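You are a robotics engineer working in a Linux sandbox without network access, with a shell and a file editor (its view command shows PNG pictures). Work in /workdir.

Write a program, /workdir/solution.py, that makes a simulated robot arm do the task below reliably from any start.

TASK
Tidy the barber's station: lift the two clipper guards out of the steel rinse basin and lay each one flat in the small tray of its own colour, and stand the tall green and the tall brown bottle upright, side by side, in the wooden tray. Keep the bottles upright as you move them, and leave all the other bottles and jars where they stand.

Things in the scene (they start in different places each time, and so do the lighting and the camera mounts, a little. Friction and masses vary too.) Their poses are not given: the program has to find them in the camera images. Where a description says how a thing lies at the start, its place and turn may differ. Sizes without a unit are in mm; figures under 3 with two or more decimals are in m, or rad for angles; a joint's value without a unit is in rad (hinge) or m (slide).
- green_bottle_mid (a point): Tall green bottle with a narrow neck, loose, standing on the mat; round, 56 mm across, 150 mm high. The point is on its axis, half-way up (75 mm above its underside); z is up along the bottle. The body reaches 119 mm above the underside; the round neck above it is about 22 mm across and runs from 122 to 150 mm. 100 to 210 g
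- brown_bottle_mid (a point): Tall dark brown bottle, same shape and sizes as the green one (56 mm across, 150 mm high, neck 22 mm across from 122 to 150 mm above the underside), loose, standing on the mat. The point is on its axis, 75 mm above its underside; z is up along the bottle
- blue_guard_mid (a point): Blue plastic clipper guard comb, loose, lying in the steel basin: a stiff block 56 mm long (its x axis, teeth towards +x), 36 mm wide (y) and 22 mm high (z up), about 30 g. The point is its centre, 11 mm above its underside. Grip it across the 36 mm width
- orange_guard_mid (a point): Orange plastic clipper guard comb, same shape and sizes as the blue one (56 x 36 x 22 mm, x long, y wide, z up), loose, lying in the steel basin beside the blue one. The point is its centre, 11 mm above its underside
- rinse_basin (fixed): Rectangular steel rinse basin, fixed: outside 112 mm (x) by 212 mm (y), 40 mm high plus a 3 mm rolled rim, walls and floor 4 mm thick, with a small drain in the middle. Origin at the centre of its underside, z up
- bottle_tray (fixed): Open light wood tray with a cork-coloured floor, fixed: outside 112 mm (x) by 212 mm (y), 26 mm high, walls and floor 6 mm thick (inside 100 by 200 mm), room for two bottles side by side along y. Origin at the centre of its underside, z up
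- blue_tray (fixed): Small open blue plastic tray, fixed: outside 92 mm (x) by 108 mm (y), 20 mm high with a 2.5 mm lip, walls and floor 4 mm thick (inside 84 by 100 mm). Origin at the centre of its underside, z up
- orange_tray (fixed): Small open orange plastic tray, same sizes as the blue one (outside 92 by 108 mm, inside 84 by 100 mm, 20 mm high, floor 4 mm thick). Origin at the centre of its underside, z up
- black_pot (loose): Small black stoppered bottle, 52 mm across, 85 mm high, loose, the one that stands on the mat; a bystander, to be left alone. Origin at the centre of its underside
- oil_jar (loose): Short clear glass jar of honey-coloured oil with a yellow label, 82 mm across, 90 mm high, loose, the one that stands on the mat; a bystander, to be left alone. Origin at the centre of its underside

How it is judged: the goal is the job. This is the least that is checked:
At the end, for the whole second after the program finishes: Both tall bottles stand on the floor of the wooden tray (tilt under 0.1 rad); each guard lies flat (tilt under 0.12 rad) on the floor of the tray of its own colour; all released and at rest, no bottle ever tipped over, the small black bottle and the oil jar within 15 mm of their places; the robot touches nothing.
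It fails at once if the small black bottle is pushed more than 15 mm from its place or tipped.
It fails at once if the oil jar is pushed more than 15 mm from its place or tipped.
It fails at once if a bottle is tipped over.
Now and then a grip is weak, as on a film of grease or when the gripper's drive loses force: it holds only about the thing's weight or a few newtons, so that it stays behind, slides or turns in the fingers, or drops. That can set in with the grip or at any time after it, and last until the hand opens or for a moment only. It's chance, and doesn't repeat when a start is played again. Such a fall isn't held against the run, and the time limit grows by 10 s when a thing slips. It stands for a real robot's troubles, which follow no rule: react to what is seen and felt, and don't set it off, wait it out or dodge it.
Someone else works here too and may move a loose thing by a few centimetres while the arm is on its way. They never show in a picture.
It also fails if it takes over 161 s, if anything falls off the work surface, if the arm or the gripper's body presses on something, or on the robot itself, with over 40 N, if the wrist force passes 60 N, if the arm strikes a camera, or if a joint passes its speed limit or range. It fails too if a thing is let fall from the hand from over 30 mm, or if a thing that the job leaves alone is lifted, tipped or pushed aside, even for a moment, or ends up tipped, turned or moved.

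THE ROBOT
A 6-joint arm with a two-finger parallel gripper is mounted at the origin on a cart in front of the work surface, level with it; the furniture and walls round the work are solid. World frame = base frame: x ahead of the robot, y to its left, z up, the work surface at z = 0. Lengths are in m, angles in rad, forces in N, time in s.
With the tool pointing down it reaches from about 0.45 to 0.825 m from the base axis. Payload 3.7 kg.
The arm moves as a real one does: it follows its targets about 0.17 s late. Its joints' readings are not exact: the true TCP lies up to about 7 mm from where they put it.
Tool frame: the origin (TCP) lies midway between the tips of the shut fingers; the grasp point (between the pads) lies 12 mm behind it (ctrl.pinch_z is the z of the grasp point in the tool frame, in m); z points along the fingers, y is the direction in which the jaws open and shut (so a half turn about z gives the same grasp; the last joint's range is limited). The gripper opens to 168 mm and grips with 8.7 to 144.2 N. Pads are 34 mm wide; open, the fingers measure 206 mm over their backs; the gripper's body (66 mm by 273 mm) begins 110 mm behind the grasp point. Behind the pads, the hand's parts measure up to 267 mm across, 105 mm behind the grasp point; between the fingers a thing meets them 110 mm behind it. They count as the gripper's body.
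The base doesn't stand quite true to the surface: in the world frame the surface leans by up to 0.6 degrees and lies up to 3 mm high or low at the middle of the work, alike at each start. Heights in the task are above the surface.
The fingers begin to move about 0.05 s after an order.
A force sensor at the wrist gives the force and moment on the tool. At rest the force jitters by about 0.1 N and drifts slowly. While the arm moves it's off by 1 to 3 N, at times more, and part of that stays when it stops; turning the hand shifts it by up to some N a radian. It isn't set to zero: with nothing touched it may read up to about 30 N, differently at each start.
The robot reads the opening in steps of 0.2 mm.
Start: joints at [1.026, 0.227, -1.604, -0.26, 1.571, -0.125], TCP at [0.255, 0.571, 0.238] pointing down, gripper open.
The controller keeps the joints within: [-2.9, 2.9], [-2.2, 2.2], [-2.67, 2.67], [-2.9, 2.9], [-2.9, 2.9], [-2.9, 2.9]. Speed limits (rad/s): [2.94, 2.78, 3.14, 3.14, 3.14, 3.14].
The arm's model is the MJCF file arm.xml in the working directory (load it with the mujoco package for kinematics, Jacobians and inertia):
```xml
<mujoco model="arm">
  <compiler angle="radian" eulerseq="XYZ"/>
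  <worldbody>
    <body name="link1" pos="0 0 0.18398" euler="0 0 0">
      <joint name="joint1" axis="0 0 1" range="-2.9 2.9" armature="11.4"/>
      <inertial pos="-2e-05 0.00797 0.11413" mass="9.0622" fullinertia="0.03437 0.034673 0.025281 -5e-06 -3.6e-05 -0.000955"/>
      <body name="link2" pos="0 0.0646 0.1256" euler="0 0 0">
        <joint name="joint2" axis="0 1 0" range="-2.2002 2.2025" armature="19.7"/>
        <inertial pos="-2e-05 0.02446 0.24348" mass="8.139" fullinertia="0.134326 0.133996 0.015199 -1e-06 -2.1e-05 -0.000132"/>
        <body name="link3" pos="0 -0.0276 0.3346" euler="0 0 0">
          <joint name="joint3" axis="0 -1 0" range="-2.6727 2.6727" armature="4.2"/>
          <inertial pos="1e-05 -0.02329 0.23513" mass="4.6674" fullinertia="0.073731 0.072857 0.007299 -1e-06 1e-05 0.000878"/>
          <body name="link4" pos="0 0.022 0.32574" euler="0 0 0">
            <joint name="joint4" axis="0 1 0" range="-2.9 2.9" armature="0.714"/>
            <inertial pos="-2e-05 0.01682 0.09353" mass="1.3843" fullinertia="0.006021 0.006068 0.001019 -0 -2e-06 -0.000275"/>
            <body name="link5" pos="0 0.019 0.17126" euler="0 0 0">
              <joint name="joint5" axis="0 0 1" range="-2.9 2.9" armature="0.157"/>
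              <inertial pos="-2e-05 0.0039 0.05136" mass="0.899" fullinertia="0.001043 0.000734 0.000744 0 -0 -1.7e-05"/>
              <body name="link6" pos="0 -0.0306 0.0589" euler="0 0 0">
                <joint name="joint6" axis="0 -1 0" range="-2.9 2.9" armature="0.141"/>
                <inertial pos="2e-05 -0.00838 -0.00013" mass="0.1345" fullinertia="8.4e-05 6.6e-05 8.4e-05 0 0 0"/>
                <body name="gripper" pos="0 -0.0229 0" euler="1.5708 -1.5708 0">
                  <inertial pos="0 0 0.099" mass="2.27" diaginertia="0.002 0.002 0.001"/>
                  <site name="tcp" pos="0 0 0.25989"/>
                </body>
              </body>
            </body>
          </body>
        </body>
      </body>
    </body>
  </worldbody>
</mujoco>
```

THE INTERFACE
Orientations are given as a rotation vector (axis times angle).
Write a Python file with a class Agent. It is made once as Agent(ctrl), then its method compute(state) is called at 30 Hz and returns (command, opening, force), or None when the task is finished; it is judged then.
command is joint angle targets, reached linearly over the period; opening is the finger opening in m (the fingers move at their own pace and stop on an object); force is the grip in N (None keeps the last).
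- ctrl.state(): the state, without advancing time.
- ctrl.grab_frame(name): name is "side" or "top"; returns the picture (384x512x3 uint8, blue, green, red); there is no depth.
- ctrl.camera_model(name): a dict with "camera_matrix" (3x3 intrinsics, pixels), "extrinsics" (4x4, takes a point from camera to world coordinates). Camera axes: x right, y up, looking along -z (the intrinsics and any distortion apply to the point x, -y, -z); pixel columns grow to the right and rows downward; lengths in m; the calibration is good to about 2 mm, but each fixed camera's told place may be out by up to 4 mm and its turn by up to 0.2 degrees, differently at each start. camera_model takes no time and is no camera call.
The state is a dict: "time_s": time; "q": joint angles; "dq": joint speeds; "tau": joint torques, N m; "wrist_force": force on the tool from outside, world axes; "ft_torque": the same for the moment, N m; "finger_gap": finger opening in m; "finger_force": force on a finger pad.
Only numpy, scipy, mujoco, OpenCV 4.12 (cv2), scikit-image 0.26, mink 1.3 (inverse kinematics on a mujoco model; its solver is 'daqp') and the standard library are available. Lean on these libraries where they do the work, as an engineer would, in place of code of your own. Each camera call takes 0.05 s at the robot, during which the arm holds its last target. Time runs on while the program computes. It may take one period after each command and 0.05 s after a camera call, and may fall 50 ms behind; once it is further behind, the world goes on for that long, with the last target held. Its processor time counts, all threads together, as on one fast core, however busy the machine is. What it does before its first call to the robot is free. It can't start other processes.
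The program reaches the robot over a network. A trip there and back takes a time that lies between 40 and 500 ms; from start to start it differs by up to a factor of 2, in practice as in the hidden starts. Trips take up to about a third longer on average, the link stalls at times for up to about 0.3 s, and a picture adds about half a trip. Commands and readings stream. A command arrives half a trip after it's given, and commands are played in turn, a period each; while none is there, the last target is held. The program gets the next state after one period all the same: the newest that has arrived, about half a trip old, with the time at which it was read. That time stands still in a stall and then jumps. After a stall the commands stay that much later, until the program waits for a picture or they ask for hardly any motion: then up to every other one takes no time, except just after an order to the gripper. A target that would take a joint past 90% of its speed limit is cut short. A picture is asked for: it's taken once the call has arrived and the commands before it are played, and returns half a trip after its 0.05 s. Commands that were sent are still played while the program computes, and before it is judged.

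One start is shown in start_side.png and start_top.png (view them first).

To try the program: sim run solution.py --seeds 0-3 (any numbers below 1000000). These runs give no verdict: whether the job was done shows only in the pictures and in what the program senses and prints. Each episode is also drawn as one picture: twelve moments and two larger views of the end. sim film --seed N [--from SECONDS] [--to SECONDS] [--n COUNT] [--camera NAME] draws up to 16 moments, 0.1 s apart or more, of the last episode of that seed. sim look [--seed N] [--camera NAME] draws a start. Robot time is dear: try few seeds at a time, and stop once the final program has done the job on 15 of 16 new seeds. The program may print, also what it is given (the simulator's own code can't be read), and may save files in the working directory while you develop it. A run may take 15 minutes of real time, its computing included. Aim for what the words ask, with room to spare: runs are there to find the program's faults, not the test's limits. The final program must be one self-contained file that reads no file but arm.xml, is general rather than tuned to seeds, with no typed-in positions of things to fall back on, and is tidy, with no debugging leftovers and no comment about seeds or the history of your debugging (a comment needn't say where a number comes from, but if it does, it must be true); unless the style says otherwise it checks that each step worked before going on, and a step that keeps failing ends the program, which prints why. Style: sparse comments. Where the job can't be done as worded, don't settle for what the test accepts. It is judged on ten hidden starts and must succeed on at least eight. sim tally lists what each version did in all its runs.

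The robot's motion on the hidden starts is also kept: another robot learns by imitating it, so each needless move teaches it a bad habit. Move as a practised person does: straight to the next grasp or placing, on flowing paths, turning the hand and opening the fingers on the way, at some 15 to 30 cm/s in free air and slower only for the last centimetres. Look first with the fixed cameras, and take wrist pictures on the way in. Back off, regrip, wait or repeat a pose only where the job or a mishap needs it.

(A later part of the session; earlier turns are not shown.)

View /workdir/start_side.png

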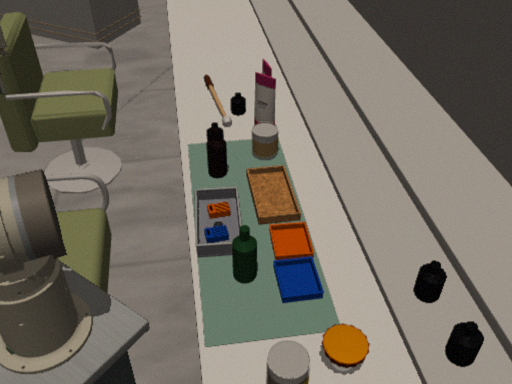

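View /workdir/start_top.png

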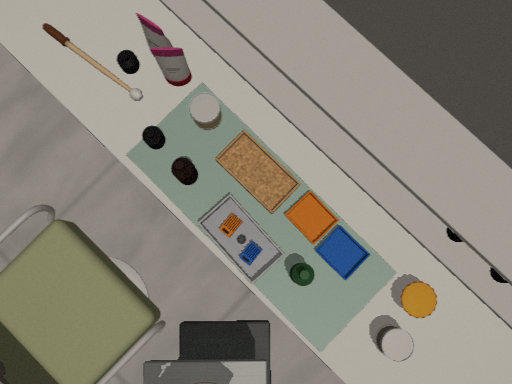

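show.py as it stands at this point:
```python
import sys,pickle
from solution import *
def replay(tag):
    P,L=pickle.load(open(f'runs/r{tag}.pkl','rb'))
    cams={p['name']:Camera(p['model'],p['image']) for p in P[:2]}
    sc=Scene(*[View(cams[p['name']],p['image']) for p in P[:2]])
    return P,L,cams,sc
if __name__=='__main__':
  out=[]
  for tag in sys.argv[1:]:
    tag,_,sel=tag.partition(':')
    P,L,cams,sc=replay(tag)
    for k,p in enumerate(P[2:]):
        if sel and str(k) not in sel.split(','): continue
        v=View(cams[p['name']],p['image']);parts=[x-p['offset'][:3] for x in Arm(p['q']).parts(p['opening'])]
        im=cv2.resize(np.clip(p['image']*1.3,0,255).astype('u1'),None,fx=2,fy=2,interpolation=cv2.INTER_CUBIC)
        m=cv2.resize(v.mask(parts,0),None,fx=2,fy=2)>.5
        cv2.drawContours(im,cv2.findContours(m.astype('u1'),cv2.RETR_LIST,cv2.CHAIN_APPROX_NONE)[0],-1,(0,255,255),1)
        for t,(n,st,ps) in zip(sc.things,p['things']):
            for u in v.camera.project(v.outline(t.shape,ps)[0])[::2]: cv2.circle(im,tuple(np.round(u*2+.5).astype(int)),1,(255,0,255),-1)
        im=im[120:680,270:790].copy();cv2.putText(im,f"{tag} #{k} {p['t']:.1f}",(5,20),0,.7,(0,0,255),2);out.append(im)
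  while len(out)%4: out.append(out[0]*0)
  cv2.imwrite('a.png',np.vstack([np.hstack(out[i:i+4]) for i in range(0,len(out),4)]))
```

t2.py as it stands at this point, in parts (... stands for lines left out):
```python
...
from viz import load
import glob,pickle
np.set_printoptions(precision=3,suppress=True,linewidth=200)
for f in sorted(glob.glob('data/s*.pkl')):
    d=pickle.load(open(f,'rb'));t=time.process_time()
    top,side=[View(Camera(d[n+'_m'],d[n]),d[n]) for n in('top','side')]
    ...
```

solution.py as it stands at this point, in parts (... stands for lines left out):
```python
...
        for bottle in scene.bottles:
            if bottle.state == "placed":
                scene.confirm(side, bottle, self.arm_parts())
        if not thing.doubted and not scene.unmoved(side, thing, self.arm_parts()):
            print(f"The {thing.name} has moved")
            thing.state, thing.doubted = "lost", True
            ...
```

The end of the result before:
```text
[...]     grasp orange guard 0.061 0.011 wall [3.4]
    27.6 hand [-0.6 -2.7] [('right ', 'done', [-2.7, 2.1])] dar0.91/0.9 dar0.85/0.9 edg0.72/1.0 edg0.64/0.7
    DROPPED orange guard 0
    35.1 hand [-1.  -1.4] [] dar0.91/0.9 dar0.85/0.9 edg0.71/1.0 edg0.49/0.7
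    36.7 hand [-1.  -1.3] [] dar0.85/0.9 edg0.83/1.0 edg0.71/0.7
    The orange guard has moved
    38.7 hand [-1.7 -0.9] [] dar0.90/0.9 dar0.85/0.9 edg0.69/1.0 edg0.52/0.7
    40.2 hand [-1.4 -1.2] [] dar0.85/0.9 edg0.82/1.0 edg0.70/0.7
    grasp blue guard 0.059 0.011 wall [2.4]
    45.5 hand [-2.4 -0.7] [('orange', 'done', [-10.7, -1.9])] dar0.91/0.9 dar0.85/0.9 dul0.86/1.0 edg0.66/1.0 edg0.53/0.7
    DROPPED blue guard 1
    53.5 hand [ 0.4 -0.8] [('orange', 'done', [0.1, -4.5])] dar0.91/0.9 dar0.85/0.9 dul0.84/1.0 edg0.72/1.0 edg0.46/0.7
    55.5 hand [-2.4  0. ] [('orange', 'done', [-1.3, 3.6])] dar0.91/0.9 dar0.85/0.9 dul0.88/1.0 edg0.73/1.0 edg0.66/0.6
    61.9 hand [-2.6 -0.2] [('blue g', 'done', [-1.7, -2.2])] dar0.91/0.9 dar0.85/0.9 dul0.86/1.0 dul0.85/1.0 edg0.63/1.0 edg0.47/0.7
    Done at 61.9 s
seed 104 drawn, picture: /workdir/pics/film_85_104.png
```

```bash
cd /workdir; python - <<'E'
from show import *
o=[]
for tag,ks in ((103,(-1,)),(104,None)):
    P,L,cams,sc=replay(tag)
    sel=[P[k] for k in ks] if ks else [p for p in P if 35<p['t']<37 or 53<p['t']<54]
    for p in sel:
        c=cams[p['name']];u=c.project((sc.small['blue'].pose+sc.small['orange'].pose)[:3]/2).astype(int)
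        o.append(cv2.resize(np.clip(p['image']*1.3,0,255).astype('u1')[u[1]-60:u[1]+60,u[0]-60:u[0]+60],None,fx=4,fy=4,interpolation=cv2.INTER_CUBIC))
    if tag==103:
        top=View(cams['top'],P[-1]['image']);print([(r[0].round(3),r[1:]) for r in sc.fit_guard(top,sc.guards[0],[])],sc.small['blue'].pose)
cv2.imwrite('a.png',np.hstack(o[:4]))
E
```

View /workdir/a.png

View /workdir/pics/film_84_103.png

```text
[(array([ 0.485, -0.337,  0.004,  0.955]), (np.float32(0.91183853), np.float32(0.41308594)))] [ 0.52468138 -0.27132501  0.         -0.80468098]
```

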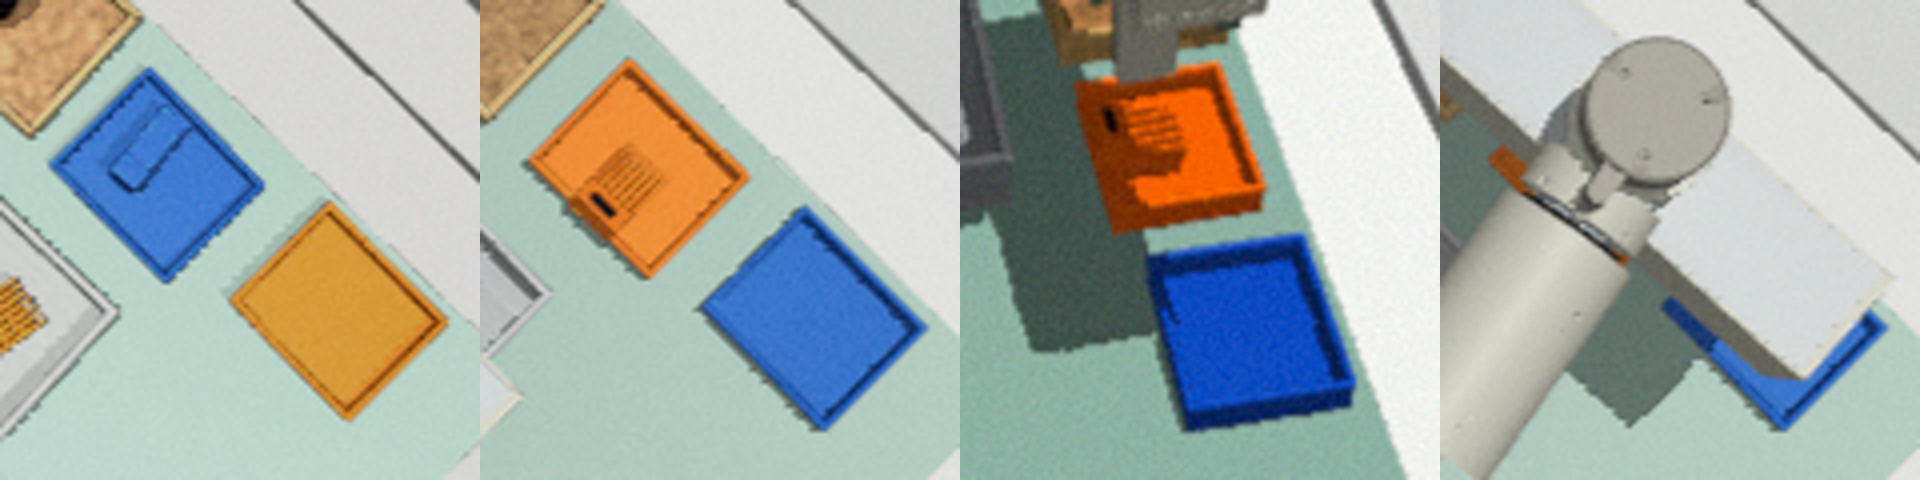

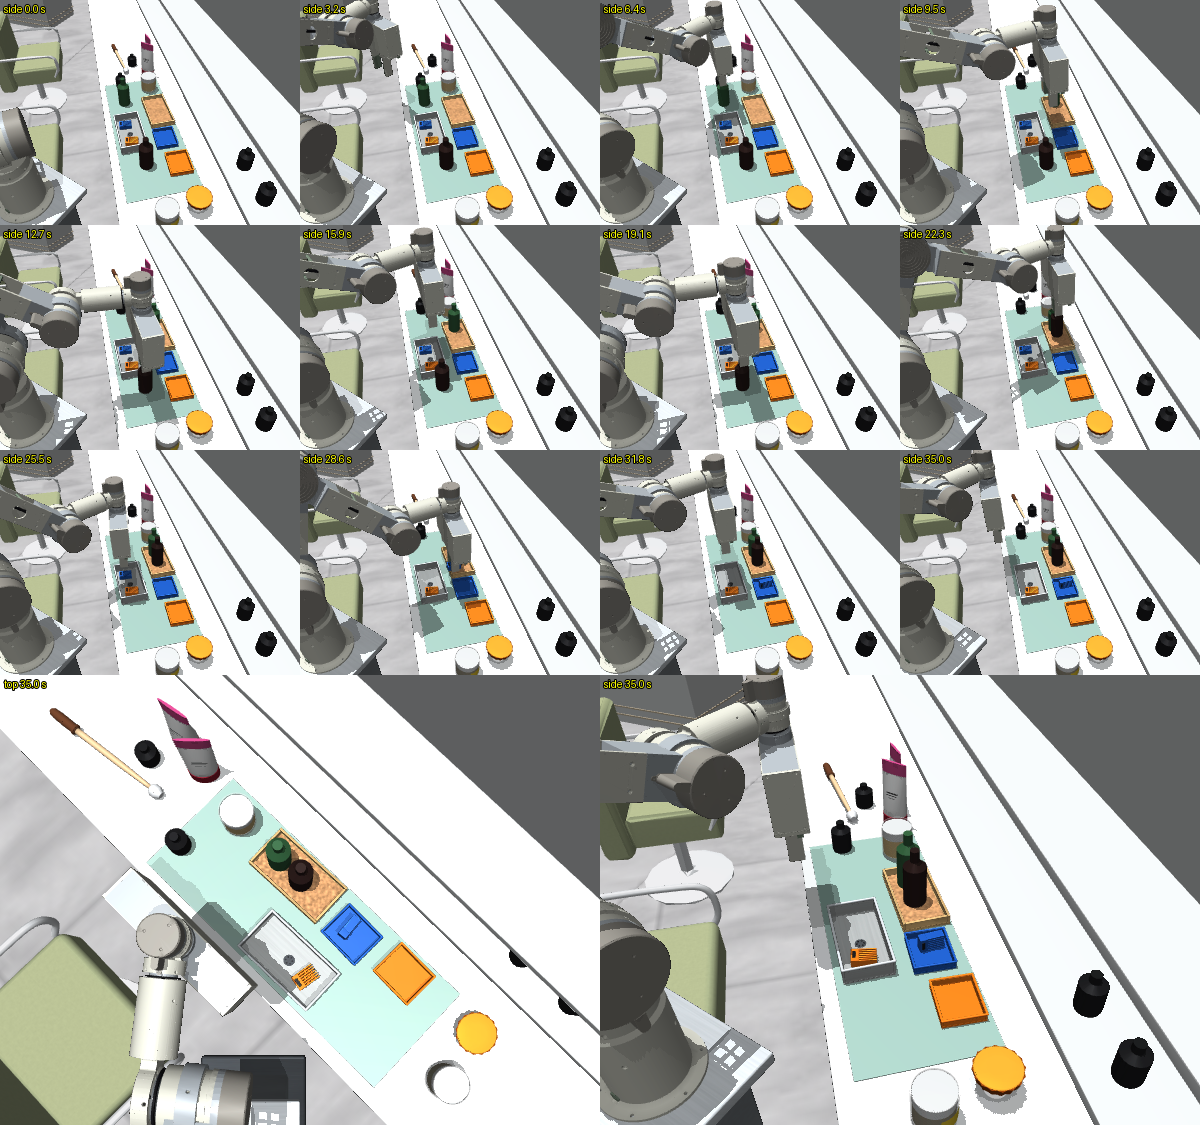

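```bash
cd /workdir; python - <<'E'
s=open('solution.py').read()
def rep(a,b):
    global s
    assert s.count(a)==1,(s.count(a),a)
    s=s.replace(a,b)
rep('''        if not thing.doubted and not scene.unmoved(side, thing, self.arm_parts()):''','''        blends_in = not thing.tall and thing.home.room(thing.pose[:3]) > -0.03
        if not (thing.doubted or blends_in or scene.unmoved(side, thing, self.arm_parts())):''')
open('solution.py','w').write(s)
E
cat > t6.py <<'E'
from solution import *
import glob,pickle
rng=np.random.default_rng(1);bad=n=0
for f in sorted(glob.glob('data/s*.pkl')):
    d=pickle.load(open(f,'rb'));top,side=[View(Camera(d[n_+'_m'],d[n_]),d[n_]) for n_ in('top','side')];sc=Scene(top,side)
    for t in sc.things:
        p=t.pose.copy()
        for k in range(2):
            a=rng.uniform(0,7);t.pose=p+[.05*np.cos(a),.05*np.sin(a),0,0];n+=1
            if not sc.spot(top,t,[],.1) or apart(t.pose,p)>.0015: bad+=1;print(f,t.name,apart(t.pose,p))
        t.pose=p
print(bad,n)
E
OMP_NUM_THREADS=1 python t6.py; awk 'length>120{print FILENAME": "FNR": "length}' solution.py; cat solution.py | sed -n '1,420p'
```

```bash
cd /workdir; sed -n '421,$p' solution.py
```

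```text
0 456
solution.py: 436: 122
solution.py: 482: 121
solution.py: 527: 127
solution.py: 583: 121
solution.py: 790: 122
solution.py: 915: 122
solution.py: 919: 127
"""Tidy the barber's station: two tall bottles into the wooden tray, two guards into their own trays.

Things are found by fitting their outlines in the pictures. Grasps, places and paths are chosen for
clearance, since the arm is too stiff and its link too slow to stop on touch.
"""
from dataclasses import dataclass
from itertools import product

import cv2
import mink
import mujoco
import numpy as np
from scipy.ndimage import uniform_filter1d
from skimage.feature import peak_local_max

cv2.setNumThreads(1)

RATE = 30
SURFACE_Z = -0.003      # where the joint readings put the work surface, measured by touch
TIP_LEAN = 0.004        # the fingertips lie this much further from the base than the top of the hand
PAD_HALF = 0.017
FINGER = 0.019
BODY_HALF = (0.035, 0.137)
BODY_ABOVE_TIPS = 0.116
SHELF_GAP = 0.035       # room that is used between the rearmost tray and the shelves
GRIP_FORCE = 12.0
SQUEEZE = 0.007         # the fingers are sent this far past a thing's width
TOUCH_FORCE = 25.0      # above the friction of a finger sliding down a wall
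ACCELERATION = 0.7
METRES_PER_RAD = 0.17   # weight of turning the hand in the length of a path
MAX_TRIES = 5


class GiveUp(Exception):
    pass


# ---------------------------------------------------------------- geometry
# A pose is (x, y, z, yaw): z is a thing's underside, or the fingertips. A shape is a list of convex point sets.

def rot(yaw):
    c, s = np.cos(yaw), np.sin(yaw)
    return np.array([[c, -s, 0], [s, c, 0], [0, 0, 1]])


def placed(points, pose):
    return points @ rot(pose[3]).T + pose[:3]


def local(points, pose):
    return (points - pose[:3]) @ rot(pose[3])


def relative(pose, offsets):
    """Poses at offsets (x, y, z, yaw) from a pose, in its frame."""
    return np.c_[placed(offsets[:, :3], pose), pose[3] + offsets[:, 3]]


def at_height(pose, z):
    return np.array([pose[0], pose[1], z, pose[3]])


def apart(a, b):
    return np.hypot(a[0] - b[0], a[1] - b[1])


def nearest_turn(yaw, to):
    """The equivalent of yaw, under half turns, that is closest to `to`."""
    return yaw + np.pi * np.round((to - yaw) / np.pi)


def grid(*axes):
    return np.array(list(product(*axes)), float)


def box(lx, ly, top, bottom=0.0):
    return grid((-lx / 2, lx / 2), (-ly / 2, ly / 2), (bottom, top))


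def lathe(*rings):
    turn = np.linspace(0, 2 * np.pi, 20, endpoint=False)
    return np.array([(r * np.cos(a), r * np.sin(a), z) for r, z in rings for a in turn])


def within_reach(position):
    return 0.38 < np.hypot(position[0], position[1]) < 0.87


BOTTLE = [lathe((0.026, 0), (0.028, 0.004), (0.028, 0.105), (0.012, 0.122)), lathe((0.011, 0.122), (0.011, 0.15))]
POT = [lathe((0.026, 0), (0.026, 0.058), (0.01, 0.07)), lathe((0.009, 0.07), (0.009, 0.085))]
GUARD = [box(0.056, 0.036, 0.022)]
DRAIN = [lathe((0.0115, 0.004), (0.0115, 0.005))]
SLOT = [box(0.007, 0.02, 0.022, 0.021)]      # the dark slot in a guard's top, SLOT_OFFSET from its middle
SLOT_OFFSET = 0.018
WRIST_CAP = [lathe((0.0315, 0.376), (0.0315, 0.377))]
HAND_TOP = [box(0.066, 0.273, 0.26, 0.259)]
BASIN_RIM = [box(0.110, 0.210, 0.043, 0.042)]


@dataclass(eq=False)
class Tray:
    name: str
    size: tuple
    wall: float
    pose: np.ndarray = None

    @property
    def shape(self):
        return [box(*self.size)]

    @property
    def inner(self):
        return np.array(self.size[:2]) / 2 - self.wall

    def room(self, points):
        """Least distance from the points to the walls; negative if any lies outside."""
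        return np.min(self.inner - np.abs(local(points, self.pose)[..., :2]))

    def walls(self):
        """The top corners of each wall, along its middle."""
        x, y = self.inner + self.wall / 2
        corners = placed(np.array([(x, y, 0), (-x, y, 0), (-x, -y, 0), (x, -y, 0)]) + [0, 0, self.size[2]], self.pose)
        return list(zip(corners, np.roll(corners, 1, axis=0)))


@dataclass(eq=False)
class Thing:
    name: str
    key: str                        # the picture map that shows it
    shape: list
    home: Tray
    pose: np.ndarray
    side_bias: np.ndarray = 0.0     # its place in the side picture less its place in the top picture
    state: str = "waiting"          # waiting, placed (released at home), done (seen there) or lost
    tries: int = 0
    doubted: bool = False           # the side picture has already sent us to look for it from above

    @property
    def tall(self):
        return self.shape is BOTTLE

    @property
    def width(self):
        return 0.022 if self.tall else 0.036

    @property
    def height(self):
        return self.shape[-1][:, 2].max()

    @property
    def half_size(self):
        return (0.028, 0.028) if self.tall else (0.028, 0.018)

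    @property
    def grip_height(self):
        """Height of the fingertips above its underside."""
        return 0.128 if self.tall else 0.008


# ---------------------------------------------------------------- vision

class Camera:
    def __init__(self, model, image):
        self.matrix = np.array(model["camera_matrix"])
        self.axes = np.array(model["extrinsics"])[:3, :3] * [1, -1, -1]
        self.origin = np.array(model["extrinsics"])[:3, 3]
        rows, cols = image.shape[:2]
        middle = cv2.blur(image, (5, 5))[rows // 8:-rows // 8:2, cols // 4:-cols // 4:2].reshape(-1, 3)
        level = middle.min(axis=1)
        self.black = np.percentile(middle, 0.2, axis=0).astype(np.float32)
        self.white = np.median(middle[level >= np.percentile(level, 70)], axis=0).astype(np.float32)

    def project(self, points):
        p = (points - self.origin) @ (self.axes @ self.matrix.T)
        return p[..., :2] / p[..., 2:]

    def on_plane(self, pixels, z):
        rays = np.c_[pixels, np.ones(len(pixels))] @ np.linalg.inv(self.matrix).T @ self.axes.T
        return self.origin + rays * (z - self.origin[2]) / rays[:, 2:]


def sample(image, pixels):
    return cv2.remap(image, pixels.astype(np.float32), None, cv2.INTER_LINEAR)


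def square(n):
    return np.ones((n, n), np.uint8)


class View:
    """One picture, as maps of how much each pixel looks like each kind of thing."""

    def __init__(self, camera, image):
        self.camera = camera
        smooth = cv2.GaussianBlur(image.astype(np.float32), (0, 0), 0.6)
        colour = np.maximum((smooth - camera.black) / (camera.white - camera.black), 0)
        b, g, r = cv2.split(colour)
        bright, grey = np.maximum(r, b), np.minimum(r, b)
        warm = (r - b) / (np.maximum(bright, g) + 0.1) * np.clip(bright / 0.1 - 0.7, 0, 1)
        grooves = cv2.morphologyEx(np.log(bright + 0.1), cv2.MORPH_BLACKHAT, square(5))
        self.maps = {
            "dark": np.clip((0.45 - bright) / 0.4, 0, 1),
            "blue": np.maximum(-warm - 0.15, 0) / 0.55,
            "orange": np.maximum(warm - 0.15, 0) / 0.55,
            "dull": -2.5 * np.abs(warm),
            "edge": 1.5 * colour,
            "shade": -2 * bright,
            "rim": 4 * cv2.morphologyEx(grey, cv2.MORPH_TOPHAT, square(5)),
            "grooves": np.minimum(cv2.morphologyEx(grooves, cv2.MORPH_CLOSE, square(3)) / 0.15, 1),
        }
        self.blank = np.zeros_like(r)

    def mask(self, parts, grow=0):
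        mask = self.blank.copy()
        for part in parts:
            cv2.fillConvexPoly(mask, cv2.convexHull(np.round(self.camera.project(part)).astype(np.int32)), 1.0)
        return cv2.dilate(mask, square(2 * grow + 1))

    def cover(self, shape, pose, grow=0):
        return self.mask([placed(part, pose) for part in shape], grow) > 0

    def outline(self, shape, pose):
        """World points along the silhouette, and their outward normals in the picture."""
        parts = [placed(part, pose) for part in shape]
        pixels = [self.camera.project(part).astype(np.float32) for part in parts]
        orders = [cv2.convexHull(p, returnPoints=False)[:, 0] for p in pixels]
        points, normals = [], []
        for i, order in enumerate(orders):
            loop = np.r_[order, order[0]]
            edges = np.diff(pixels[i][loop], axis=0)
            lengths = np.linalg.norm(edges, axis=1)
            along = np.r_[0, np.cumsum(lengths)]
            at = np.linspace(0, along[-1], int(min(along[-1] / 1.5, 80)), endpoint=False)
            spots = np.column_stack([np.interp(at, along, c) for c in parts[i][loop].T])
            edge = np.searchsorted(along, at, side="right") - 1
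            keep = np.ones(len(at), bool)
            for j in set(range(len(parts))) - {i}:
                keep &= [cv2.pointPolygonTest(pixels[j][orders[j]], tuple(p), True) < -0.5
                         for p in self.camera.project(spots)]
            points.append(spots[keep])
            normals.append((edges[edge, ::-1] * [1, -1] / lengths[edge, None])[keep])
        return np.vstack(points), np.vstack(normals)

    def match(self, key, shape, pose, shifts, width, hidden):
        """For each shift of the pose: the contrast across the outline, and the share of it that is in sight."""
        points, normals = self.outline(shape, pose)
        pixels = self.camera.project(points + shifts[:, None])
        image = self.maps[key]
        outside = sample(image, pixels + width * normals)
        inside = sample(image, pixels - width * normals)
        step = inside - outside
        if key == "rim":
            step = sample(image, pixels) - (inside + outside) / 2
        elif key == "edge":
            step = np.linalg.norm(step, axis=-1)
        seen = 1 - sample(hidden, pixels)
        return (np.tanh(step / 0.5) * seen).mean(axis=1), seen.mean(axis=1)

    def fit(self, key, shape, pose, reach, turn=0.0, hidden=None):
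        """Coarse-to-fine outline search round a pose. Returns the pose, its contrast and the share in sight."""
        hidden = self.blank if hidden is None else hidden
        pose = np.array(pose, float)
        radius = np.abs(shape[0][:, :2]).max()
        for step in (0.003, 0.001, 0.0004)[int(reach < 0.003):]:
            ticks = step * np.arange(-np.ceil(reach / step), np.ceil(reach / step) + 1)
            shifts = grid(ticks, ticks, [0])
            turn_step = step / radius
            best = []
            for yaw in turn_step * np.arange(-np.ceil(turn / turn_step), np.ceil(turn / turn_step) + 1):
                contrast, seen = self.match(key, shape, pose + [0, 0, 0, yaw], shifts, 1 + 200 * step, hidden)
                merit = contrast + 0.25 * (1 - seen)
                k = merit.argmax()
                best.append((merit[k], np.r_[shifts[k], yaw], contrast[k], seen[k]))
            _, change, contrast, seen = max(best, key=lambda entry: entry[0])
            pose += change
            reach, turn = min(reach, step), min(turn, 0.6 * turn_step)
        return pose, contrast / max(seen, 0.05), seen

    def find_box(self, strength, shape, tolerance):
        """Rough pose of the blob, at any threshold, that is most like a box shape in size and squareness, or None."""
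        lx, ly, height = np.ptp(shape[0], axis=0)
        best = None
        for level in (0.15, 0.25, 0.35, 0.5, 0.65, 0.8):
            mask = cv2.morphologyEx((strength > level).astype(np.uint8), cv2.MORPH_OPEN, square(3))
            for contour in cv2.findContours(mask, cv2.RETR_EXTERNAL, cv2.CHAIN_APPROX_NONE)[0]:
                flat = self.camera.on_plane(contour[:, 0], height)[:, :2].astype(np.float32)
                (x, y), (a, b), angle = cv2.minAreaRect(flat)
                error = abs(max(a, b) / max(lx, ly) - 1) + abs(min(a, b) / min(lx, ly) - 1)
                error += 1 - cv2.contourArea(flat) / (a * b + 1e-9)
                if within_reach((x, y)) and error < tolerance:
                    tolerance = error
                    best = np.array([x, y, 0, np.radians(angle) + (np.pi / 2 if (b > a) != (ly > lx) else 0)])
        return best


def find_bottles(top, side):
    """Poses of the tall bottles, and of the small dark ones, within reach."""
    core = cv2.erode(cv2.blur(top.maps["dark"], (7, 7)), square(7))
    peaks = peak_local_max(cv2.blur(core, (5, 5)), min_distance=8, threshold_abs=0.25)
    tall, small = [], []
    for x, y, _ in top.camera.on_plane(peaks[:, ::-1], 0.06):
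        if within_reach((x, y)) and all(apart((x, y), other) > 0.04 for other in tall + small):
            bottle, as_bottle, _ = top.fit("dark", BOTTLE, (x, y, 0, 0), 0.015)
            pot, as_pot, _ = top.fit("dark", POT, (x, y, 0, 0), 0.015)
            if as_bottle > max(as_pot, 0.4) and side.fit("dark", BOTTLE, bottle, 0.015)[1] > 0.2:
                tall.append(bottle)
            elif as_pot > 0.4:
                small.append(pot)
    return tall, small


class Scene:
    """Where everything is, in the frame of the top camera's calibration."""

    def __init__(self, top, side):
        self.basin = Tray("basin", (0.112, 0.212, 0.043), 0.004)
        self.wood = Tray("wooden tray", (0.112, 0.212, 0.026), 0.006)
        self.small = {key: Tray(f"{key} tray", (0.092, 0.108, 0.0225), 0.004) for key in ("blue", "orange")}
        self.trays = [self.basin, self.wood, *self.small.values()]
        self.find_trays(top)
        self.wood_level = np.median(top.maps["orange"][top.cover(self.wood.shape, self.wood.pose)])
        self.guards = [Thing(f"{key} guard", key, GUARD, tray, None) for key, tray in self.small.items()]
        for guard in self.guards:
            guard.pose = self.measure(top, guard.name, guard.key, GUARD, self.loose_colour(top, guard), 0.5, 0.004)
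        tall, self.pots = find_bottles(top, side)
        if len(tall) != 2:
            raise GiveUp(f"found {len(tall)} tall bottles, not two")
        self.bottles = [Thing(f"{hand} bottle", "dark", BOTTLE, self.wood, pose)
                        for hand, pose in zip(("right", "left"), sorted(tall, key=lambda pose: pose[1]))]
        self.things = self.bottles + self.guards
        self.align(side)
        self.find_basin(top, side)
        for thing in self.things:
            thing.side_bias = self.fit(side, thing, thing.pose, 0.005, 0.05)[0] - thing.pose
        self.yaw = np.mean([tray.pose[3] for tray in self.trays])

    @staticmethod
    def measure(top, name, key, shape, strength, tolerance, z=0.0):
        pose = top.find_box(strength, shape, tolerance)
        if pose is None:
            raise GiveUp(f"cannot find the {name}")
        return top.fit(key, shape, at_height(pose, z), 0.005, 0.05)[0]

    def find_trays(self, top):
        for key, tray in self.small.items():
            tray.pose = self.measure(top, tray.name, key, tray.shape, top.maps[key], 0.27)
        orange = self.small["orange"]
        rest = top.maps["orange"] * ~top.cover(orange.shape, orange.pose, 3)
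        self.wood.pose = self.measure(top, self.wood.name, "orange", self.wood.shape, rest, 0.27)
        self.wood.pose[3] = nearest_turn(self.wood.pose[3], np.arctan2(self.wood.pose[1], self.wood.pose[0]))
        for tray in self.small.values():
            tray.pose[3] = nearest_turn(tray.pose[3], self.wood.pose[3])

    def align(self, side):
        """Shift the side camera to agree with the top one."""
        marks = [(thing.key, thing.shape, thing.pose) for thing in self.things]
        marks += [(key, tray.shape, tray.pose) for key, tray in self.small.items()]
        shift = np.median([side.fit(key, shape, pose, 0.018)[0] - pose for key, shape, pose in marks], axis=0)[:3]
        side.camera.origin = side.camera.origin - shift

    def find_basin(self, top, side):
        between = at_height((self.guards[0].pose + self.guards[1].pose) / 2, 0)
        guards = top.mask([placed(GUARD[0], guard.pose) for guard in self.guards], 1)
        drain, contrast, _ = top.fit("shade", DRAIN, between, 0.025, hidden=guards)
        drain[3] = self.wood.pose[3]
        self.basin.pose = drain
        rim, rim_contrast, _ = side.fit("rim", BASIN_RIM, drain, 0.003, 0.3)
        if contrast < 0.25 or rim_contrast < 0.1:
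            raise GiveUp("cannot find the basin")
        drain[3] = rim[3]

    def floor_under(self, pose):
        return next((tray.wall for tray in self.trays if tray.room(pose[:3]) > 0), 0.0)

    def loose_colour(self, top, guard):
        """How much of a guard's colour each pixel has that no tray accounts for."""
        strength = top.maps[guard.key] * ~top.cover(guard.home.shape, guard.home.pose, 2)
        if guard.key == "orange":
            strength = strength - self.wood_level * top.cover(self.wood.shape, self.wood.pose, 2)
        return strength

    def hidden(self, view, thing, arm):
        """Mask of what stands between the camera and a thing, or could be taken for a part of it."""
        eye = view.camera.origin
        parts = [placed(part, pose) for pose in self.pots for part in POT]
        for other in self.bottles:
            if other is not thing and other.state != "lost" and apart(other.pose, eye) < apart(thing.pose, eye):
                parts += [placed(part, other.pose) for part in other.shape]
        for tray in self.trays:
            for a, b in tray.walls():
                normal = np.cross(b - a, [0, 0, 1])
                if normal @ (eye - a) * (normal @ (thing.pose[:3] - a)) < 0:
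                    parts.append(np.array([a, b, a * [1, 1, 0], b * [1, 1, 0]]))
        return np.maximum(view.mask(parts, 1), view.mask(arm, 3))

    def fit(self, view, thing, pose, reach, turn, arm=()):
        return view.fit(thing.key, thing.shape, pose, reach, 0 if thing.tall else turn, self.hidden(view, thing, arm))

    def unmoved(self, side, thing, arm):
        """Whether the side picture still shows a thing in its place, rather than better somewhere near."""
        expected = thing.pose + thing.side_bias
        _, contrast, seen = self.fit(side, thing, expected, 0.002, 0.03, arm)
        pose, rival, rival_seen = self.fit(side, thing, expected, 0.05, 0.4, arm)
        better = (rival - 0.25) * rival_seen > (contrast - 0.25) * seen + 0.02
        return contrast > 0.45 and not (better and apart(pose, expected) > 0.006)

    def confirm(self, side, bottle, arm):
        """The side picture's check that a bottle stands where it was put."""
        pose, contrast, seen = self.fit(side, bottle, bottle.pose, 0.012, 0, arm)
        if contrast > 0.45 and seen > 0.5 and apart(pose, bottle.pose) < 0.012:
            bottle.state = "done"

    def spot(self, top, thing, arm, reach):
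        """Find a thing in the top picture, a bottle within `reach` of its last place. Returns whether it was found."""
        fits = [self.fit_bottle(top, thing, arm, reach)] if thing.tall else self.fit_guard(top, thing, arm)
        for pose, contrast, seen in fits:
            if contrast > 0.5 and seen > 0.75:
                thing.pose = at_height(pose, self.floor_under(pose))
                thing.state = "done" if self.is_finished(thing) else "waiting"
                return True
```

```text
        return False

    def fit_bottle(self, top, bottle, arm, reach):
        others = [other.pose for other in self.bottles if other is not bottle and other.state != "lost"]
        taken = top.mask([placed(lathe((0.04, 0.06)), pose) for pose in others + self.pots])
        dark = top.maps["dark"] > 0.5
        return top.fit("dark", BOTTLE, bottle.pose, reach, hidden=np.maximum(taken * dark, top.mask(arm, 3)))

    def fit_guard(self, top, guard, arm):
        """Candidate fits: by its colour, or else, in the tray of the same colour, by its slot and its grooves."""
        pose = top.find_box(self.loose_colour(top, guard), GUARD, 0.6)
        if pose is not None:
            yield self.fit(top, guard, at_height(pose, self.floor_under(pose)), 0.01, 0.15, arm)
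        coloured = cv2.morphologyEx((top.maps[guard.key] > 0.45).astype(np.float32), cv2.MORPH_CLOSE, square(7))
        hidden = np.maximum(1 - coloured * top.cover(guard.home.shape, guard.home.pose), top.mask(arm, 3))
        slot, contrast, seen = top.fit("dull", SLOT, at_height(guard.home.pose, guard.home.wall), 0.05, np.pi / 2, hidden)

        def grooved(side):
            teeth = relative(slot, grid([side * 0.026], [0], [0], [0]))[0]
            return np.percentile(top.maps["grooves"][top.cover([box(0.026, 0.024, 0.022, 0.021)], teeth)], 15)

        yield relative(slot, grid([max((-1, 1), key=grooved) * SLOT_OFFSET], [0], [0], [0]))[0], contrast, seen

    def is_finished(self, thing):
        """In its tray and, if it is the first bottle there, leaving room for the second."""
        if thing.home.room(placed(thing.shape[0], thing.pose)) < -0.003:
            return False
        alone = thing.tall and any(other.state in ("waiting", "lost") for other in self.bottles if other is not thing)
        return not alone or abs(local(thing.pose[:3], self.wood.pose)[1]) > 0.01

    def update(self, top, arm):
        """Refresh whatever the arm leaves in plain sight of the top camera."""
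        behind_arm = top.mask(arm, 3)
        for thing in self.things:
            if thing.state != "lost" and behind_arm[top.cover(thing.shape, thing.pose, 1)].mean() < 0.05:
                self.spot(top, thing, arm, 0.045)

    def obstacles(self, but):
        """Everything to keep clear of, except one thing, as upright posts (x, y, top, radius)."""
        posts = [(*pose[:2], 0.085, 0.026) for pose in self.pots]
        for tray in self.trays:
            for a, b in tray.walls():
                posts += [(*p, tray.wall / 2) for p in np.linspace(a, b, int(apart(a, b) / 0.008))]
        for thing in self.things:
            x, y, z, _ = thing.pose
            if thing is but:
                continue
            if thing.tall:
                posts += [(x, y, z + 0.119, 0.028), (x, y, z + 0.15, 0.011)]
            else:
                posts += [(*p, 0.009) for p in placed(grid((-0.02, 0, 0.02), (-0.01, 0.01), [0.022]), thing.pose)]
        counter = np.array([0, 0, 0, self.yaw])
        corners = local(np.vstack([placed(tray.shape[0], tray.pose) for tray in self.trays]), counter)
        along = np.arange(corners[:, 1].min() - 0.15, corners[:, 1].max() + 0.15, 0.015)
        posts += [(*p, 0.0) for p in placed(grid([corners[:, 0].max() + SHELF_GAP], along, [1.0]), counter)]
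        return np.array(posts)


# ---------------------------------------------------------------- planning

def clearance(poses, posts, half_size, above_tips=0.0, offset=0.0):
    """For each hand pose, the distance to the posts from a block on the hand, `offset` along the jaws on either side."""
    centre = poses[:, :2].mean(axis=0)
    spread = np.linalg.norm(poses[:, :2] - centre, axis=1).max() + np.hypot(*np.max(np.atleast_2d(half_size), axis=0))
    posts = posts[(np.linalg.norm(posts[:, :2] - centre, axis=1) < spread + np.max(offset) + 0.07)
                  & (posts[:, 2] > poses[:, 2].min() + above_tips - 0.04)]
    dx, dy = posts[:, 0] - poses[:, :1], posts[:, 1] - poses[:, 1:2]
    c, s = np.cos(poses[:, 3:]), np.sin(poses[:, 3:])
    x = np.abs(c * dx + s * dy) - half_size[0]
    y = np.abs(np.abs(c * dy - s * dx) - np.reshape(offset, (-1, 1))) - half_size[1]
    level = np.hypot(np.maximum(x, 0), np.maximum(y, 0)) + np.minimum(np.maximum(x, y), 0) - posts[:, 3]
    return np.maximum(level, poses[:, 2:3] + above_tips - posts[:, 2]).min(axis=1, initial=0.04)


def finger_clearance(poses, posts, opening):
    return clearance(poses, posts, (PAD_HALF, FINGER / 2), offset=(opening + FINGER) / 2)


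def body_clearance(poses, posts):
    return clearance(poses, posts, BODY_HALF, BODY_ABOVE_TIPS)


def load_clearance(poses, posts, thing):
    return clearance(poses, posts, thing.half_size, -thing.grip_height)


@dataclass
class Grasp:
    pose: np.ndarray
    opening: float
    narrowed: float = 0.0   # the fingers pass the basin's rim this much less open, and spread below it


def plan_grasp(scene, thing):
    if thing.tall:
        return Grasp(np.r_[thing.pose[:2], thing.pose[2] + thing.grip_height, scene.wood.pose[3]], 0.07)
    posts = scene.obstacles(but=thing)
    guard = np.r_[thing.pose[:3], nearest_turn(thing.pose[3], scene.yaw)]

    def best(height, turns, shifts, narrowed=0.0):
        """The grasp that allows the largest error in position, and that error."""
        options = grid((-0.006, 0, 0.006), shifts, [height], turns, np.arange(42, 76) * 0.001)
        x, y, _, turn, opening = options.T
        poses = relative(guard, options[:, :4])
        off_centre = np.abs(y * np.cos(turn) - x * np.sin(turn))
        inner = opening / 2 - off_centre - 0.018 * np.cos(turn) - 0.023 * np.abs(np.sin(turn))
        room = np.minimum.reduce([inner, finger_clearance(poses, posts, opening - narrowed), body_clearance(poses, posts) / 2])
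        k = np.argmax(np.minimum(room, 0.009) - 0.1 * (np.abs(x) + np.abs(y)) - 0.01 * opening - 0.005 * np.abs(turn))
        return Grasp(poses[k], opening[k], narrowed), room[k]

    shifts = np.arange(-6, 7, 2) * 0.001
    square_on = best(thing.grip_height, [0], shifts)
    choices = [square_on]
    if square_on[1] < 0.006 and scene.basin.room(guard[:3]) > 0:
        # The fingers give way to the wall as they spread; the inner one gets room to spare for that.
        grasp, room = best(thing.grip_height, [0], [0], narrowed=0.011)
        inwards = 0.004 * np.sign(local(scene.basin.pose[:3], grasp.pose)[1])
        grasp.pose = relative(grasp.pose, grid([0], [inwards], [0], [0]))[0]
        grasp.opening += 0.008
        choices.append((grasp, room - 0.002))
    if max(room for _, room in choices) < 0.002:
        # A guard that has fallen badly: turn the hand off square, or stay above the wall that it leans on.
        choices.append(best(thing.grip_height, [-0.4, -0.2, 0.2, 0.4], shifts))
        if choices[-1][1] < 0.002:
            choices += [best(tray.size[2] + 0.004 - guard[2], [0], shifts)
                        for tray in scene.trays if -0.03 < tray.room(guard[:3]) < 0.016]
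    grasp, room = max(choices, key=lambda choice: choice[1])
    if room < 0.001:
        raise GiveUp(f"there is no room for the fingers round the {thing.name}")
    return grasp


def plan_bottle_place(scene, bottle):
    """A place along the tray's middle, on the bottle's own side, keeping the pair away from a small tray in line."""
    tray = scene.wood
    other = next(thing for thing in scene.bottles if thing is not bottle)
    own, others = (local(thing.pose[:3], tray.pose)[1] for thing in (bottle, other))
    middle, half_gap = 0.0, 0.04
    for small in scene.small.values():
        x, y, _ = local(small.pose[:3], tray.pose)
        if abs(x) < 0.08 and abs(y) < 0.22:
            middle, half_gap = -np.sign(y) * 0.022, 0.035
    options = grid([0], np.arange(-62, 63) * 0.001, [tray.wall + bottle.grip_height], [0])
    poses = relative(tray.pose, options)
    wanted = middle + np.sign(own - others) * half_gap
    gap = np.linalg.norm(poses[:, :2] - other.pose[:2], axis=1) - 0.056
    best = np.argmax(10 * np.minimum(gap, 0.012) - np.abs(options[:, 1] - wanted))
    if gap[best] < 0.003:
        raise GiveUp(f"there is no room for the {bottle.name} in the tray")
    return poses[best], 0.05


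def plan_guard_place(scene, guard, held_at):
    """The hand's pose in the small tray, for a guard whose middle lies `held_at` along the pads."""
    tray, opening = guard.home, guard.width + 0.006
    posts = scene.obstacles(but=guard)
    ticks = np.arange(-3, 4) * 0.002
    options = grid(ticks, ticks, [tray.wall + guard.grip_height], np.arange(-7, 8) * 0.08)
    places = relative(tray.pose, options)
    poses = places - held_at * np.c_[np.cos(places[:, 3]), np.sin(places[:, 3]), np.zeros((len(places), 2))]
    room = np.minimum.reduce([finger_clearance(poses, posts, opening), body_clearance(poses, posts) / 1.5,
                              load_clearance(places, posts, guard) / 1.4])
    best = np.argmax(np.minimum(room, 0.008) - 0.05 * np.abs(options[:, :2]).sum(axis=1) - 0.002 * np.abs(options[:, 3]))
    if room[best] < 0.002:
        raise GiveUp(f"there is no room for the hand at the {tray.name}")
    return poses[best], opening


def plan_path(scene, start, goal, leave, arrive, opening, load=None):
    """Waypoints up from the start to at least `leave`, across, and down from at least `arrive`."""
    posts = scene.obstacles(but=load)
    sideways = np.cross(goal[:3] - start[:3], [0, 0, 1])
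    sideways = np.r_[sideways / (np.linalg.norm(sideways) + 1e-9), 0]
    rises = (0, 0.02, 0.05, 0.11)
    paths = []
    for up, down, swerve in product(rises, rises, (0, -0.025, 0.025, -0.05, 0.05)):
        a, b = at_height(start, max(leave, start[2]) + up), at_height(goal, max(arrive, goal[2]) + down)
        paths.append(np.array([start, a, (a + b) / 2 + swerve * sideways, b, goal]))
    paths.sort(key=lambda path: np.linalg.norm(np.diff(path[:, :3], axis=0), axis=1).sum())
    for margin in (0.018, 0.01, 0.004):
        for path in paths:
            poses = np.vstack([np.linspace(path[1], path[2], 12), np.linspace(path[2], path[3], 12)])
            room = np.minimum(finger_clearance(poses, posts, opening), body_clearance(poses, posts))
            if load:
                room = np.minimum(room, load_clearance(poses, posts, load))
            near_end = np.minimum(room[0] + np.linalg.norm(poses[:, :2] - start[:2], axis=1) / 6,
                                  room[-1] + np.linalg.norm(poses[:, :2] - goal[:2], axis=1) / 6)
            if room.min() > 0.004 and np.all(room >= np.minimum(margin, near_end) - 1e-3):
                return path
    raise GiveUp("there is no clear path")


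def trajectory(waypoints, speed, landing):
    """Poses at the control rate along waypoints with rounded corners; `landing` slows the last centimetres."""
    scale = np.array([1, 1, 1, METRES_PER_RAD])
    points = [waypoints[0] * scale]
    for point in waypoints[1:]:
        if np.linalg.norm(point * scale - points[-1]) > 3e-4:
            points.append(point * scale)
    if len(points) < 2:
        return np.array(waypoints[-1:])
    legs = np.diff(points, axis=0)
    lengths = np.linalg.norm(legs, axis=1)
    upright = np.abs(legs[:, 2]) > 0.95 * lengths
    rounding = np.where(upright, np.minimum(0.024, 0.9 * lengths), np.minimum(0.05, 0.5 * lengths))[:, None]
    cuts = legs / lengths[:, None] * rounding
    t = np.linspace(0, 1, 40)[:, None]
    curve = np.vstack([points[0], *(p - (1 - t) ** 2 * cuts[i] + t ** 2 * cuts[i + 1]
                                    for i, p in enumerate(points[1:-1])), points[-1]])
    along = np.r_[0, np.cumsum(np.linalg.norm(np.diff(curve, axis=0), axis=1))]
    s, ds = np.linspace(0, along[-1], int(along[-1] / 0.002) + 3, retstep=True)
    path = np.column_stack([np.interp(s, along, c) for c in curve.T])
    bend = np.linalg.norm(np.gradient(np.gradient(path, ds, axis=0), ds, axis=0), axis=1)
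    limit = np.minimum(speed, np.sqrt(1.3 * ACCELERATION / (bend + 1e-6)))
    if landing:
        limit = np.minimum(limit, 0.03 + 3.0 * (s[-1] - s))
    limit[[0, -1]] = 0
    v = np.sqrt((limit ** 2 + 2 * ACCELERATION * np.abs(s[:, None] - s)).min(axis=1))
    times = np.r_[0, np.cumsum(2 * ds / (v[1:] + v[:-1]))]
    ticks = np.arange(-1, np.ceil(times[-1] * RATE) + 2) / RATE
    poses = np.column_stack([np.interp(ticks, times, c) for c in path.T]) / scale
    return uniform_filter1d(poses, 3, axis=0, mode="nearest")[1:]


# ---------------------------------------------------------------- robot

class Arm:
    """Kinematics with the tool pointing down; yaw is that of the hand, whose jaws move along its y."""

    def __init__(self, q):
        self.configuration = mink.Configuration(mujoco.MjModel.from_xml_path("arm.xml"), q)
        self.task = mink.FrameTask("tcp", "site", position_cost=1.0, orientation_cost=1.0)

    def frame(self, name, kind="body"):
        return self.configuration.get_transform_frame_to_world(name, kind).as_matrix()

    def pose(self):
        tool = self.frame("tcp", "site")
        return np.r_[tool[:3, 3], np.arctan2(-tool[0, 1], tool[1, 1])]

    def solve(self, pose, steps=2):
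        rotation = mink.SO3.from_matrix(rot(pose[3]) * [-1, 1, -1])
        self.task.set_target(mink.SE3.from_rotation_and_translation(rotation, pose[:3]))
        for _ in range(steps):
            velocity = mink.solve_ik(self.configuration, [self.task], 1.0, "daqp", damping=1e-6)
            self.configuration.integrate_inplace(velocity, 1.0)
        return self.configuration.q

    def best_turn(self, pose):
        """The yaw, of the two with the same grasp, that keeps the last joint near the middle of its range."""
        now, q = self.pose(), self.configuration.q
        swing = np.arctan2(pose[1], pose[0]) - np.arctan2(now[1], now[0])
        return nearest_turn(pose[3], now[3] + swing + q[5])

    def links(self):
        """Rough convex outlines of the wrist, the elbow and the forearm."""
        outlines = {"link3": grid((-0.045, 0.045), (-0.11, 0.0), (0, 0.33)),
                    "link4": lathe((0.055, -0.15), (0.055, 0.05))[:, [0, 2, 1]],
                    "link5": lathe((0.042, -0.13), (0.042, 0.03)),
                    "gripper": lathe((0.04, -0.12), (0.04, 0))}
        frames = {name: self.frame(name) for name in outlines}
        return [outlines[name] @ frame[:3, :3].T + frame[:3, 3] for name, frame in frames.items()]

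    def parts(self, opening):
        hand = [box(2 * PAD_HALF, FINGER, BODY_ABOVE_TIPS) + [0, side * (opening + FINGER) / 2, 0] for side in (-1, 1)]
        hand.append(box(2 * BODY_HALF[0], 2 * BODY_HALF[1], 0.26, BODY_ABOVE_TIPS))
        return [placed(part, self.pose()) for part in hand] + self.links()


class Agent:
    def __init__(self, ctrl):
        self.ctrl = ctrl
        self.state = ctrl.state()
        self.arm = Arm(self.state["q"])
        self.cameras = {}
        self.scene = None
        self.top = None             # the newest top picture
        self.offset = np.zeros(4)   # joint-reading frame less scene frame
        self.pose = self.arm.pose()
        self.sightings = []         # readings of the offset from the top camera
        self.opening = self.state["finger_gap"]
        self.last_firm = 0.0        # when the grip last had its full force
        self.steps = self.run()

    def compute(self, state):
        self.state = state
        if state["finger_force"] > 0.8 * GRIP_FORCE:
            self.last_firm = state["time_s"]
        try:
            return next(self.steps, None)
        except GiveUp as reason:
            print(f"Stopped at {state['time_s']:.1f} s: {reason}")
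            return None

    # ---- motion

    def command(self, pose):
        self.pose = np.array(pose)
        return self.arm.solve(self.pose + self.offset), self.opening, GRIP_FORCE

    def shift_frame(self, change):
        self.offset += change
        self.pose = self.pose - change

    def hold(self, seconds, until=lambda: False):
        for _ in range(round(seconds * RATE)):
            if until():
                return True
            yield self.command(self.pose)
        return until()

    def move(self, waypoints, speed=0.28, landing=False, stop=lambda: False):
        """Follow the waypoints; returns False if `stop` cut the move short."""
        for pose in trajectory(waypoints, speed, landing):
            if stop():
                return False
            yield self.command(pose)
        return True

    def recoil(self, z):
        """Rise at once, before the commands still on their way take the hand any deeper."""
        for _ in range(3):
            yield self.command(self.pose + [0, 0, 0.008, 0])
        yield from self.move([self.pose, at_height(self.pose, max(self.pose[2], z))])

    def travel(self, goal, opening):
        """Take the empty hand to a pose in free air, setting the fingers once they are clear of things."""
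        leave = self.clear_height()
        path = plan_path(self.scene, self.pose, goal, leave, goal[2], min(max(opening, self.opening), 0.08))
        for pose in trajectory(path, 0.28, False):
            if pose[2] > min(leave, goal[2]) - 0.012:
                self.opening = opening
            yield self.command(pose)

    def clear_height(self):
        """Height at which the fingertips are above whatever stands round them."""
        posts = self.scene.obstacles(but=None)
        near = (np.linalg.norm(posts[:, :2] - self.pose[:2], axis=1) < 0.06) & (posts[:, 3] > 0)
        return posts[near, 2].max(initial=0.03) + 0.03

    # ---- looking

    def look(self, name):
        image = self.ctrl.grab_frame(name)
        if name not in self.cameras:
            self.cameras[name] = Camera(self.ctrl.camera_model(name), image)
        return View(self.cameras[name], image)

    def arm_parts(self):
        return [part - self.offset[:3] for part in self.arm.parts(self.opening)]

    def look_down(self):
        """Take a top picture with the arm at rest: refresh the scene, and measure where the hand really is."""
        top = self.top = self.look("top")
        self.scene.update(top, self.arm_parts())
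        hidden = top.mask([part - self.offset[:3] for part in self.arm.links()], 3)
        cap, contrast, _ = top.fit("edge", WRIST_CAP, self.pose, 0.018)
        if contrast > 0.4:
            middle = (cap + top.fit("edge", HAND_TOP, cap, 0.002, 0.015, hidden)[0])[:2] / 2
            tips = middle * (1 + TIP_LEAN / np.linalg.norm(middle))
            self.sightings.append((self.pose + self.offset)[:2] - tips)
        if not self.sightings:
            raise GiveUp("cannot see the hand in the top picture")
        self.shift_frame(np.r_[np.median(self.sightings, axis=0) - self.offset[:2], 0, 0])

    def stand_clear(self, things, radius):
        """Take the hand just far enough aside for the top camera to see the things, and look."""
        wanted = self.top.mask([placed(lathe((radius, 0.02)), thing.pose) for thing in things]) > 0
        offsets = grid(np.arange(-5, 1) * 0.05, np.arange(-3, 9) * 0.05, [0], [0])
        goals = relative(np.r_[self.pose[:2], 0.19, self.scene.yaw], offsets[np.argsort(np.linalg.norm(offsets, axis=1))])
        reach = np.linalg.norm(goals[:, :2], axis=1)
        free = body_clearance(goals, self.scene.obstacles(but=None)) > 0.02
        model = Arm(self.arm.configuration.q)
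        for goal in goals[free & (reach > 0.46) & (reach < 0.72)]:
            model.solve(goal + self.offset, 5)
            if not self.top.mask(model.parts(self.opening), 4)[wanted].any():
                break
        else:
            raise GiveUp("cannot get the arm out of the camera's way")
        yield from self.travel(goal, max(self.opening, 0.04))
        yield from self.hold(0.2)
        self.look_down()

    def search(self, thing):
        for radius in (0.07, 0.15):
            yield from self.stand_clear([thing], radius)
            if self.scene.spot(self.top, thing, self.arm_parts(), radius + 0.03):
                return
        raise GiveUp(f"cannot find the {thing.name} " + ("standing upright" if thing.tall else "lying flat"))

    # ---- the job

    def run(self):
        self.top = self.look("top")
        scene = self.scene = Scene(self.top, self.look("side"))
        self.shift_frame(np.array([0, 0, SURFACE_Z, self.arm.best_turn(scene.wood.pose) - scene.wood.pose[3]]))
        while any(thing.state != "done" for thing in scene.things):
            if thing := self.choose():
                yield from self.tidy(thing)
                continue
            unseen = [thing for thing in scene.things if thing.state == "placed"]
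            yield from self.stand_clear(unseen, 0.045)
            for thing in unseen:
                if thing.state == "placed":
                    thing.state = "lost"
        print(f"Done at {self.state['time_s']:.1f} s")

    def choose(self):
        """The nearest thing still to move; bottles go first, as they stand in the hand's way at the basin."""
        todo = [thing for thing in self.scene.things if thing.state in ("waiting", "lost")]
        return min(todo, key=lambda t: (t.state != "lost", not t.tall, apart(t.pose, self.pose)), default=None)

    def tidy(self, thing):
        thing.tries += 1
        if thing.tries > MAX_TRIES:
            raise GiveUp(f"the {thing.name} is not in place after {MAX_TRIES} tries")
        if thing.state == "lost":
            yield from self.search(thing)
        if thing.state == "waiting" and (yield from self.pick(thing)):
            yield from self.carry(thing)

    def pick(self, thing):
        scene = self.scene
        grasp = plan_grasp(scene, thing)
        hover = thing.pose[2] + (0.18 if thing.tall else 0.11)
        yield from self.travel(at_height(grasp.pose, hover), grasp.opening - grasp.narrowed)
        side = self.look("side")
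        self.look_down()
        for bottle in scene.bottles:
            if bottle.state == "placed":
                scene.confirm(side, bottle, self.arm_parts())
        blends_in = not thing.tall and thing.home.room(thing.pose[:3]) > -0.03
        if not (thing.doubted or blends_in or scene.unmoved(side, thing, self.arm_parts())):
            print(f"The {thing.name} has moved")
            thing.state, thing.doubted = "lost", True
            return False
        grasp = plan_grasp(scene, thing)
        if not (yield from self.descend(grasp, hover - (0.004 if thing.tall else 0.03))):
            print(f"The fingers met something at the {thing.name}")
            yield from self.recoil(hover)
            thing.state = "lost"
            return False
        self.opening = thing.width - SQUEEZE
        yield from self.hold(2.0, lambda: self.gripping(thing) or self.slipped(thing))
        if self.gripping(thing):
            return True
        print(f"No grip on the {thing.name}")
        yield from self.let_go(grasp.opening - grasp.narrowed)
        thing.state = "lost"
        return False

    def descend(self, grasp, lined_up):
        """Line up over a grasp by a given height and go down to it. Returns False if something is in the way."""
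        self.opening = grasp.opening - grasp.narrowed
        rest = self.state["wrist_force"][2]

        def blocked():
            return self.state["wrist_force"][2] - rest > TOUCH_FORCE

        path = [self.pose, at_height(grasp.pose, lined_up), grasp.pose]
        if grasp.narrowed:
            below_rim = at_height(grasp.pose, self.scene.basin.size[2] - 0.011)
            if not (yield from self.move(path[:2] + [below_rim], 0.15, True, blocked)):
                return False
            yield from self.hold(0.07)
            self.opening = grasp.opening
            path = [below_rim, grasp.pose]
        return (yield from self.move(path, 0.15, True, blocked)) and not (yield from self.hold(0.1, blocked))

    def slipped(self, thing):
        return self.state["finger_gap"] < thing.width - 0.003

    def gripping(self, thing):
        return abs(self.state["finger_gap"] - thing.width) < 0.003 and self.state["finger_force"] > 0.5

    def let_go(self, opening):
        self.opening = opening
        gap = self.state["finger_gap"]
        if not (yield from self.hold(2.0, lambda: self.state["finger_gap"] > min(gap + 0.003, opening - 0.002))):
            raise GiveUp("the fingers do not open")

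    def carry(self, thing):
        scene = self.scene
        if thing.tall:
            goal, opening = plan_bottle_place(scene, thing)
        else:
            goal, opening = plan_guard_place(scene, thing, local(thing.pose[:3], self.pose)[0])
        start_rim = max([tray.size[2] for tray in scene.trays if tray.room(thing.pose[:3]) > 0], default=0.026)
        leave, arrive = (rim + thing.grip_height + 0.024 for rim in (start_rim, thing.home.size[2]))
        path = plan_path(scene, self.pose, goal, leave, arrive, thing.width, thing)

        def faltering():
            """The grip has just weakened, and the fingers are about to come down where the thing would land."""
            weak_for = self.state["time_s"] - self.last_firm
            return 0 < weak_for < 0.35 and apart(self.pose, goal) < 0.02 and self.pose[2] > thing.home.wall + thing.height

        if not (yield from self.move(path, 0.25, True, lambda: self.slipped(thing) or faltering())):
            if not (yield from self.hold(0.3, lambda: self.slipped(thing))):
                yield from self.move([self.pose, at_height(goal, self.pose[2]), goal], 0.15, True, lambda: self.slipped(thing))
        if (yield from self.hold(0.17, lambda: self.slipped(thing))):
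            print(f"The {thing.name} slipped")
            hand = Arm(self.state["q"]).pose() - self.offset
            thing.doubted = False
            if apart(hand, thing.pose) > 0.015:
                thing.pose, thing.state = at_height(hand, 0), "lost"
            self.opening = opening
            yield from self.recoil(leave)
            return
        yield from self.let_go(opening)
        thing.pose, thing.state = at_height(goal, thing.home.wall), "placed"
```

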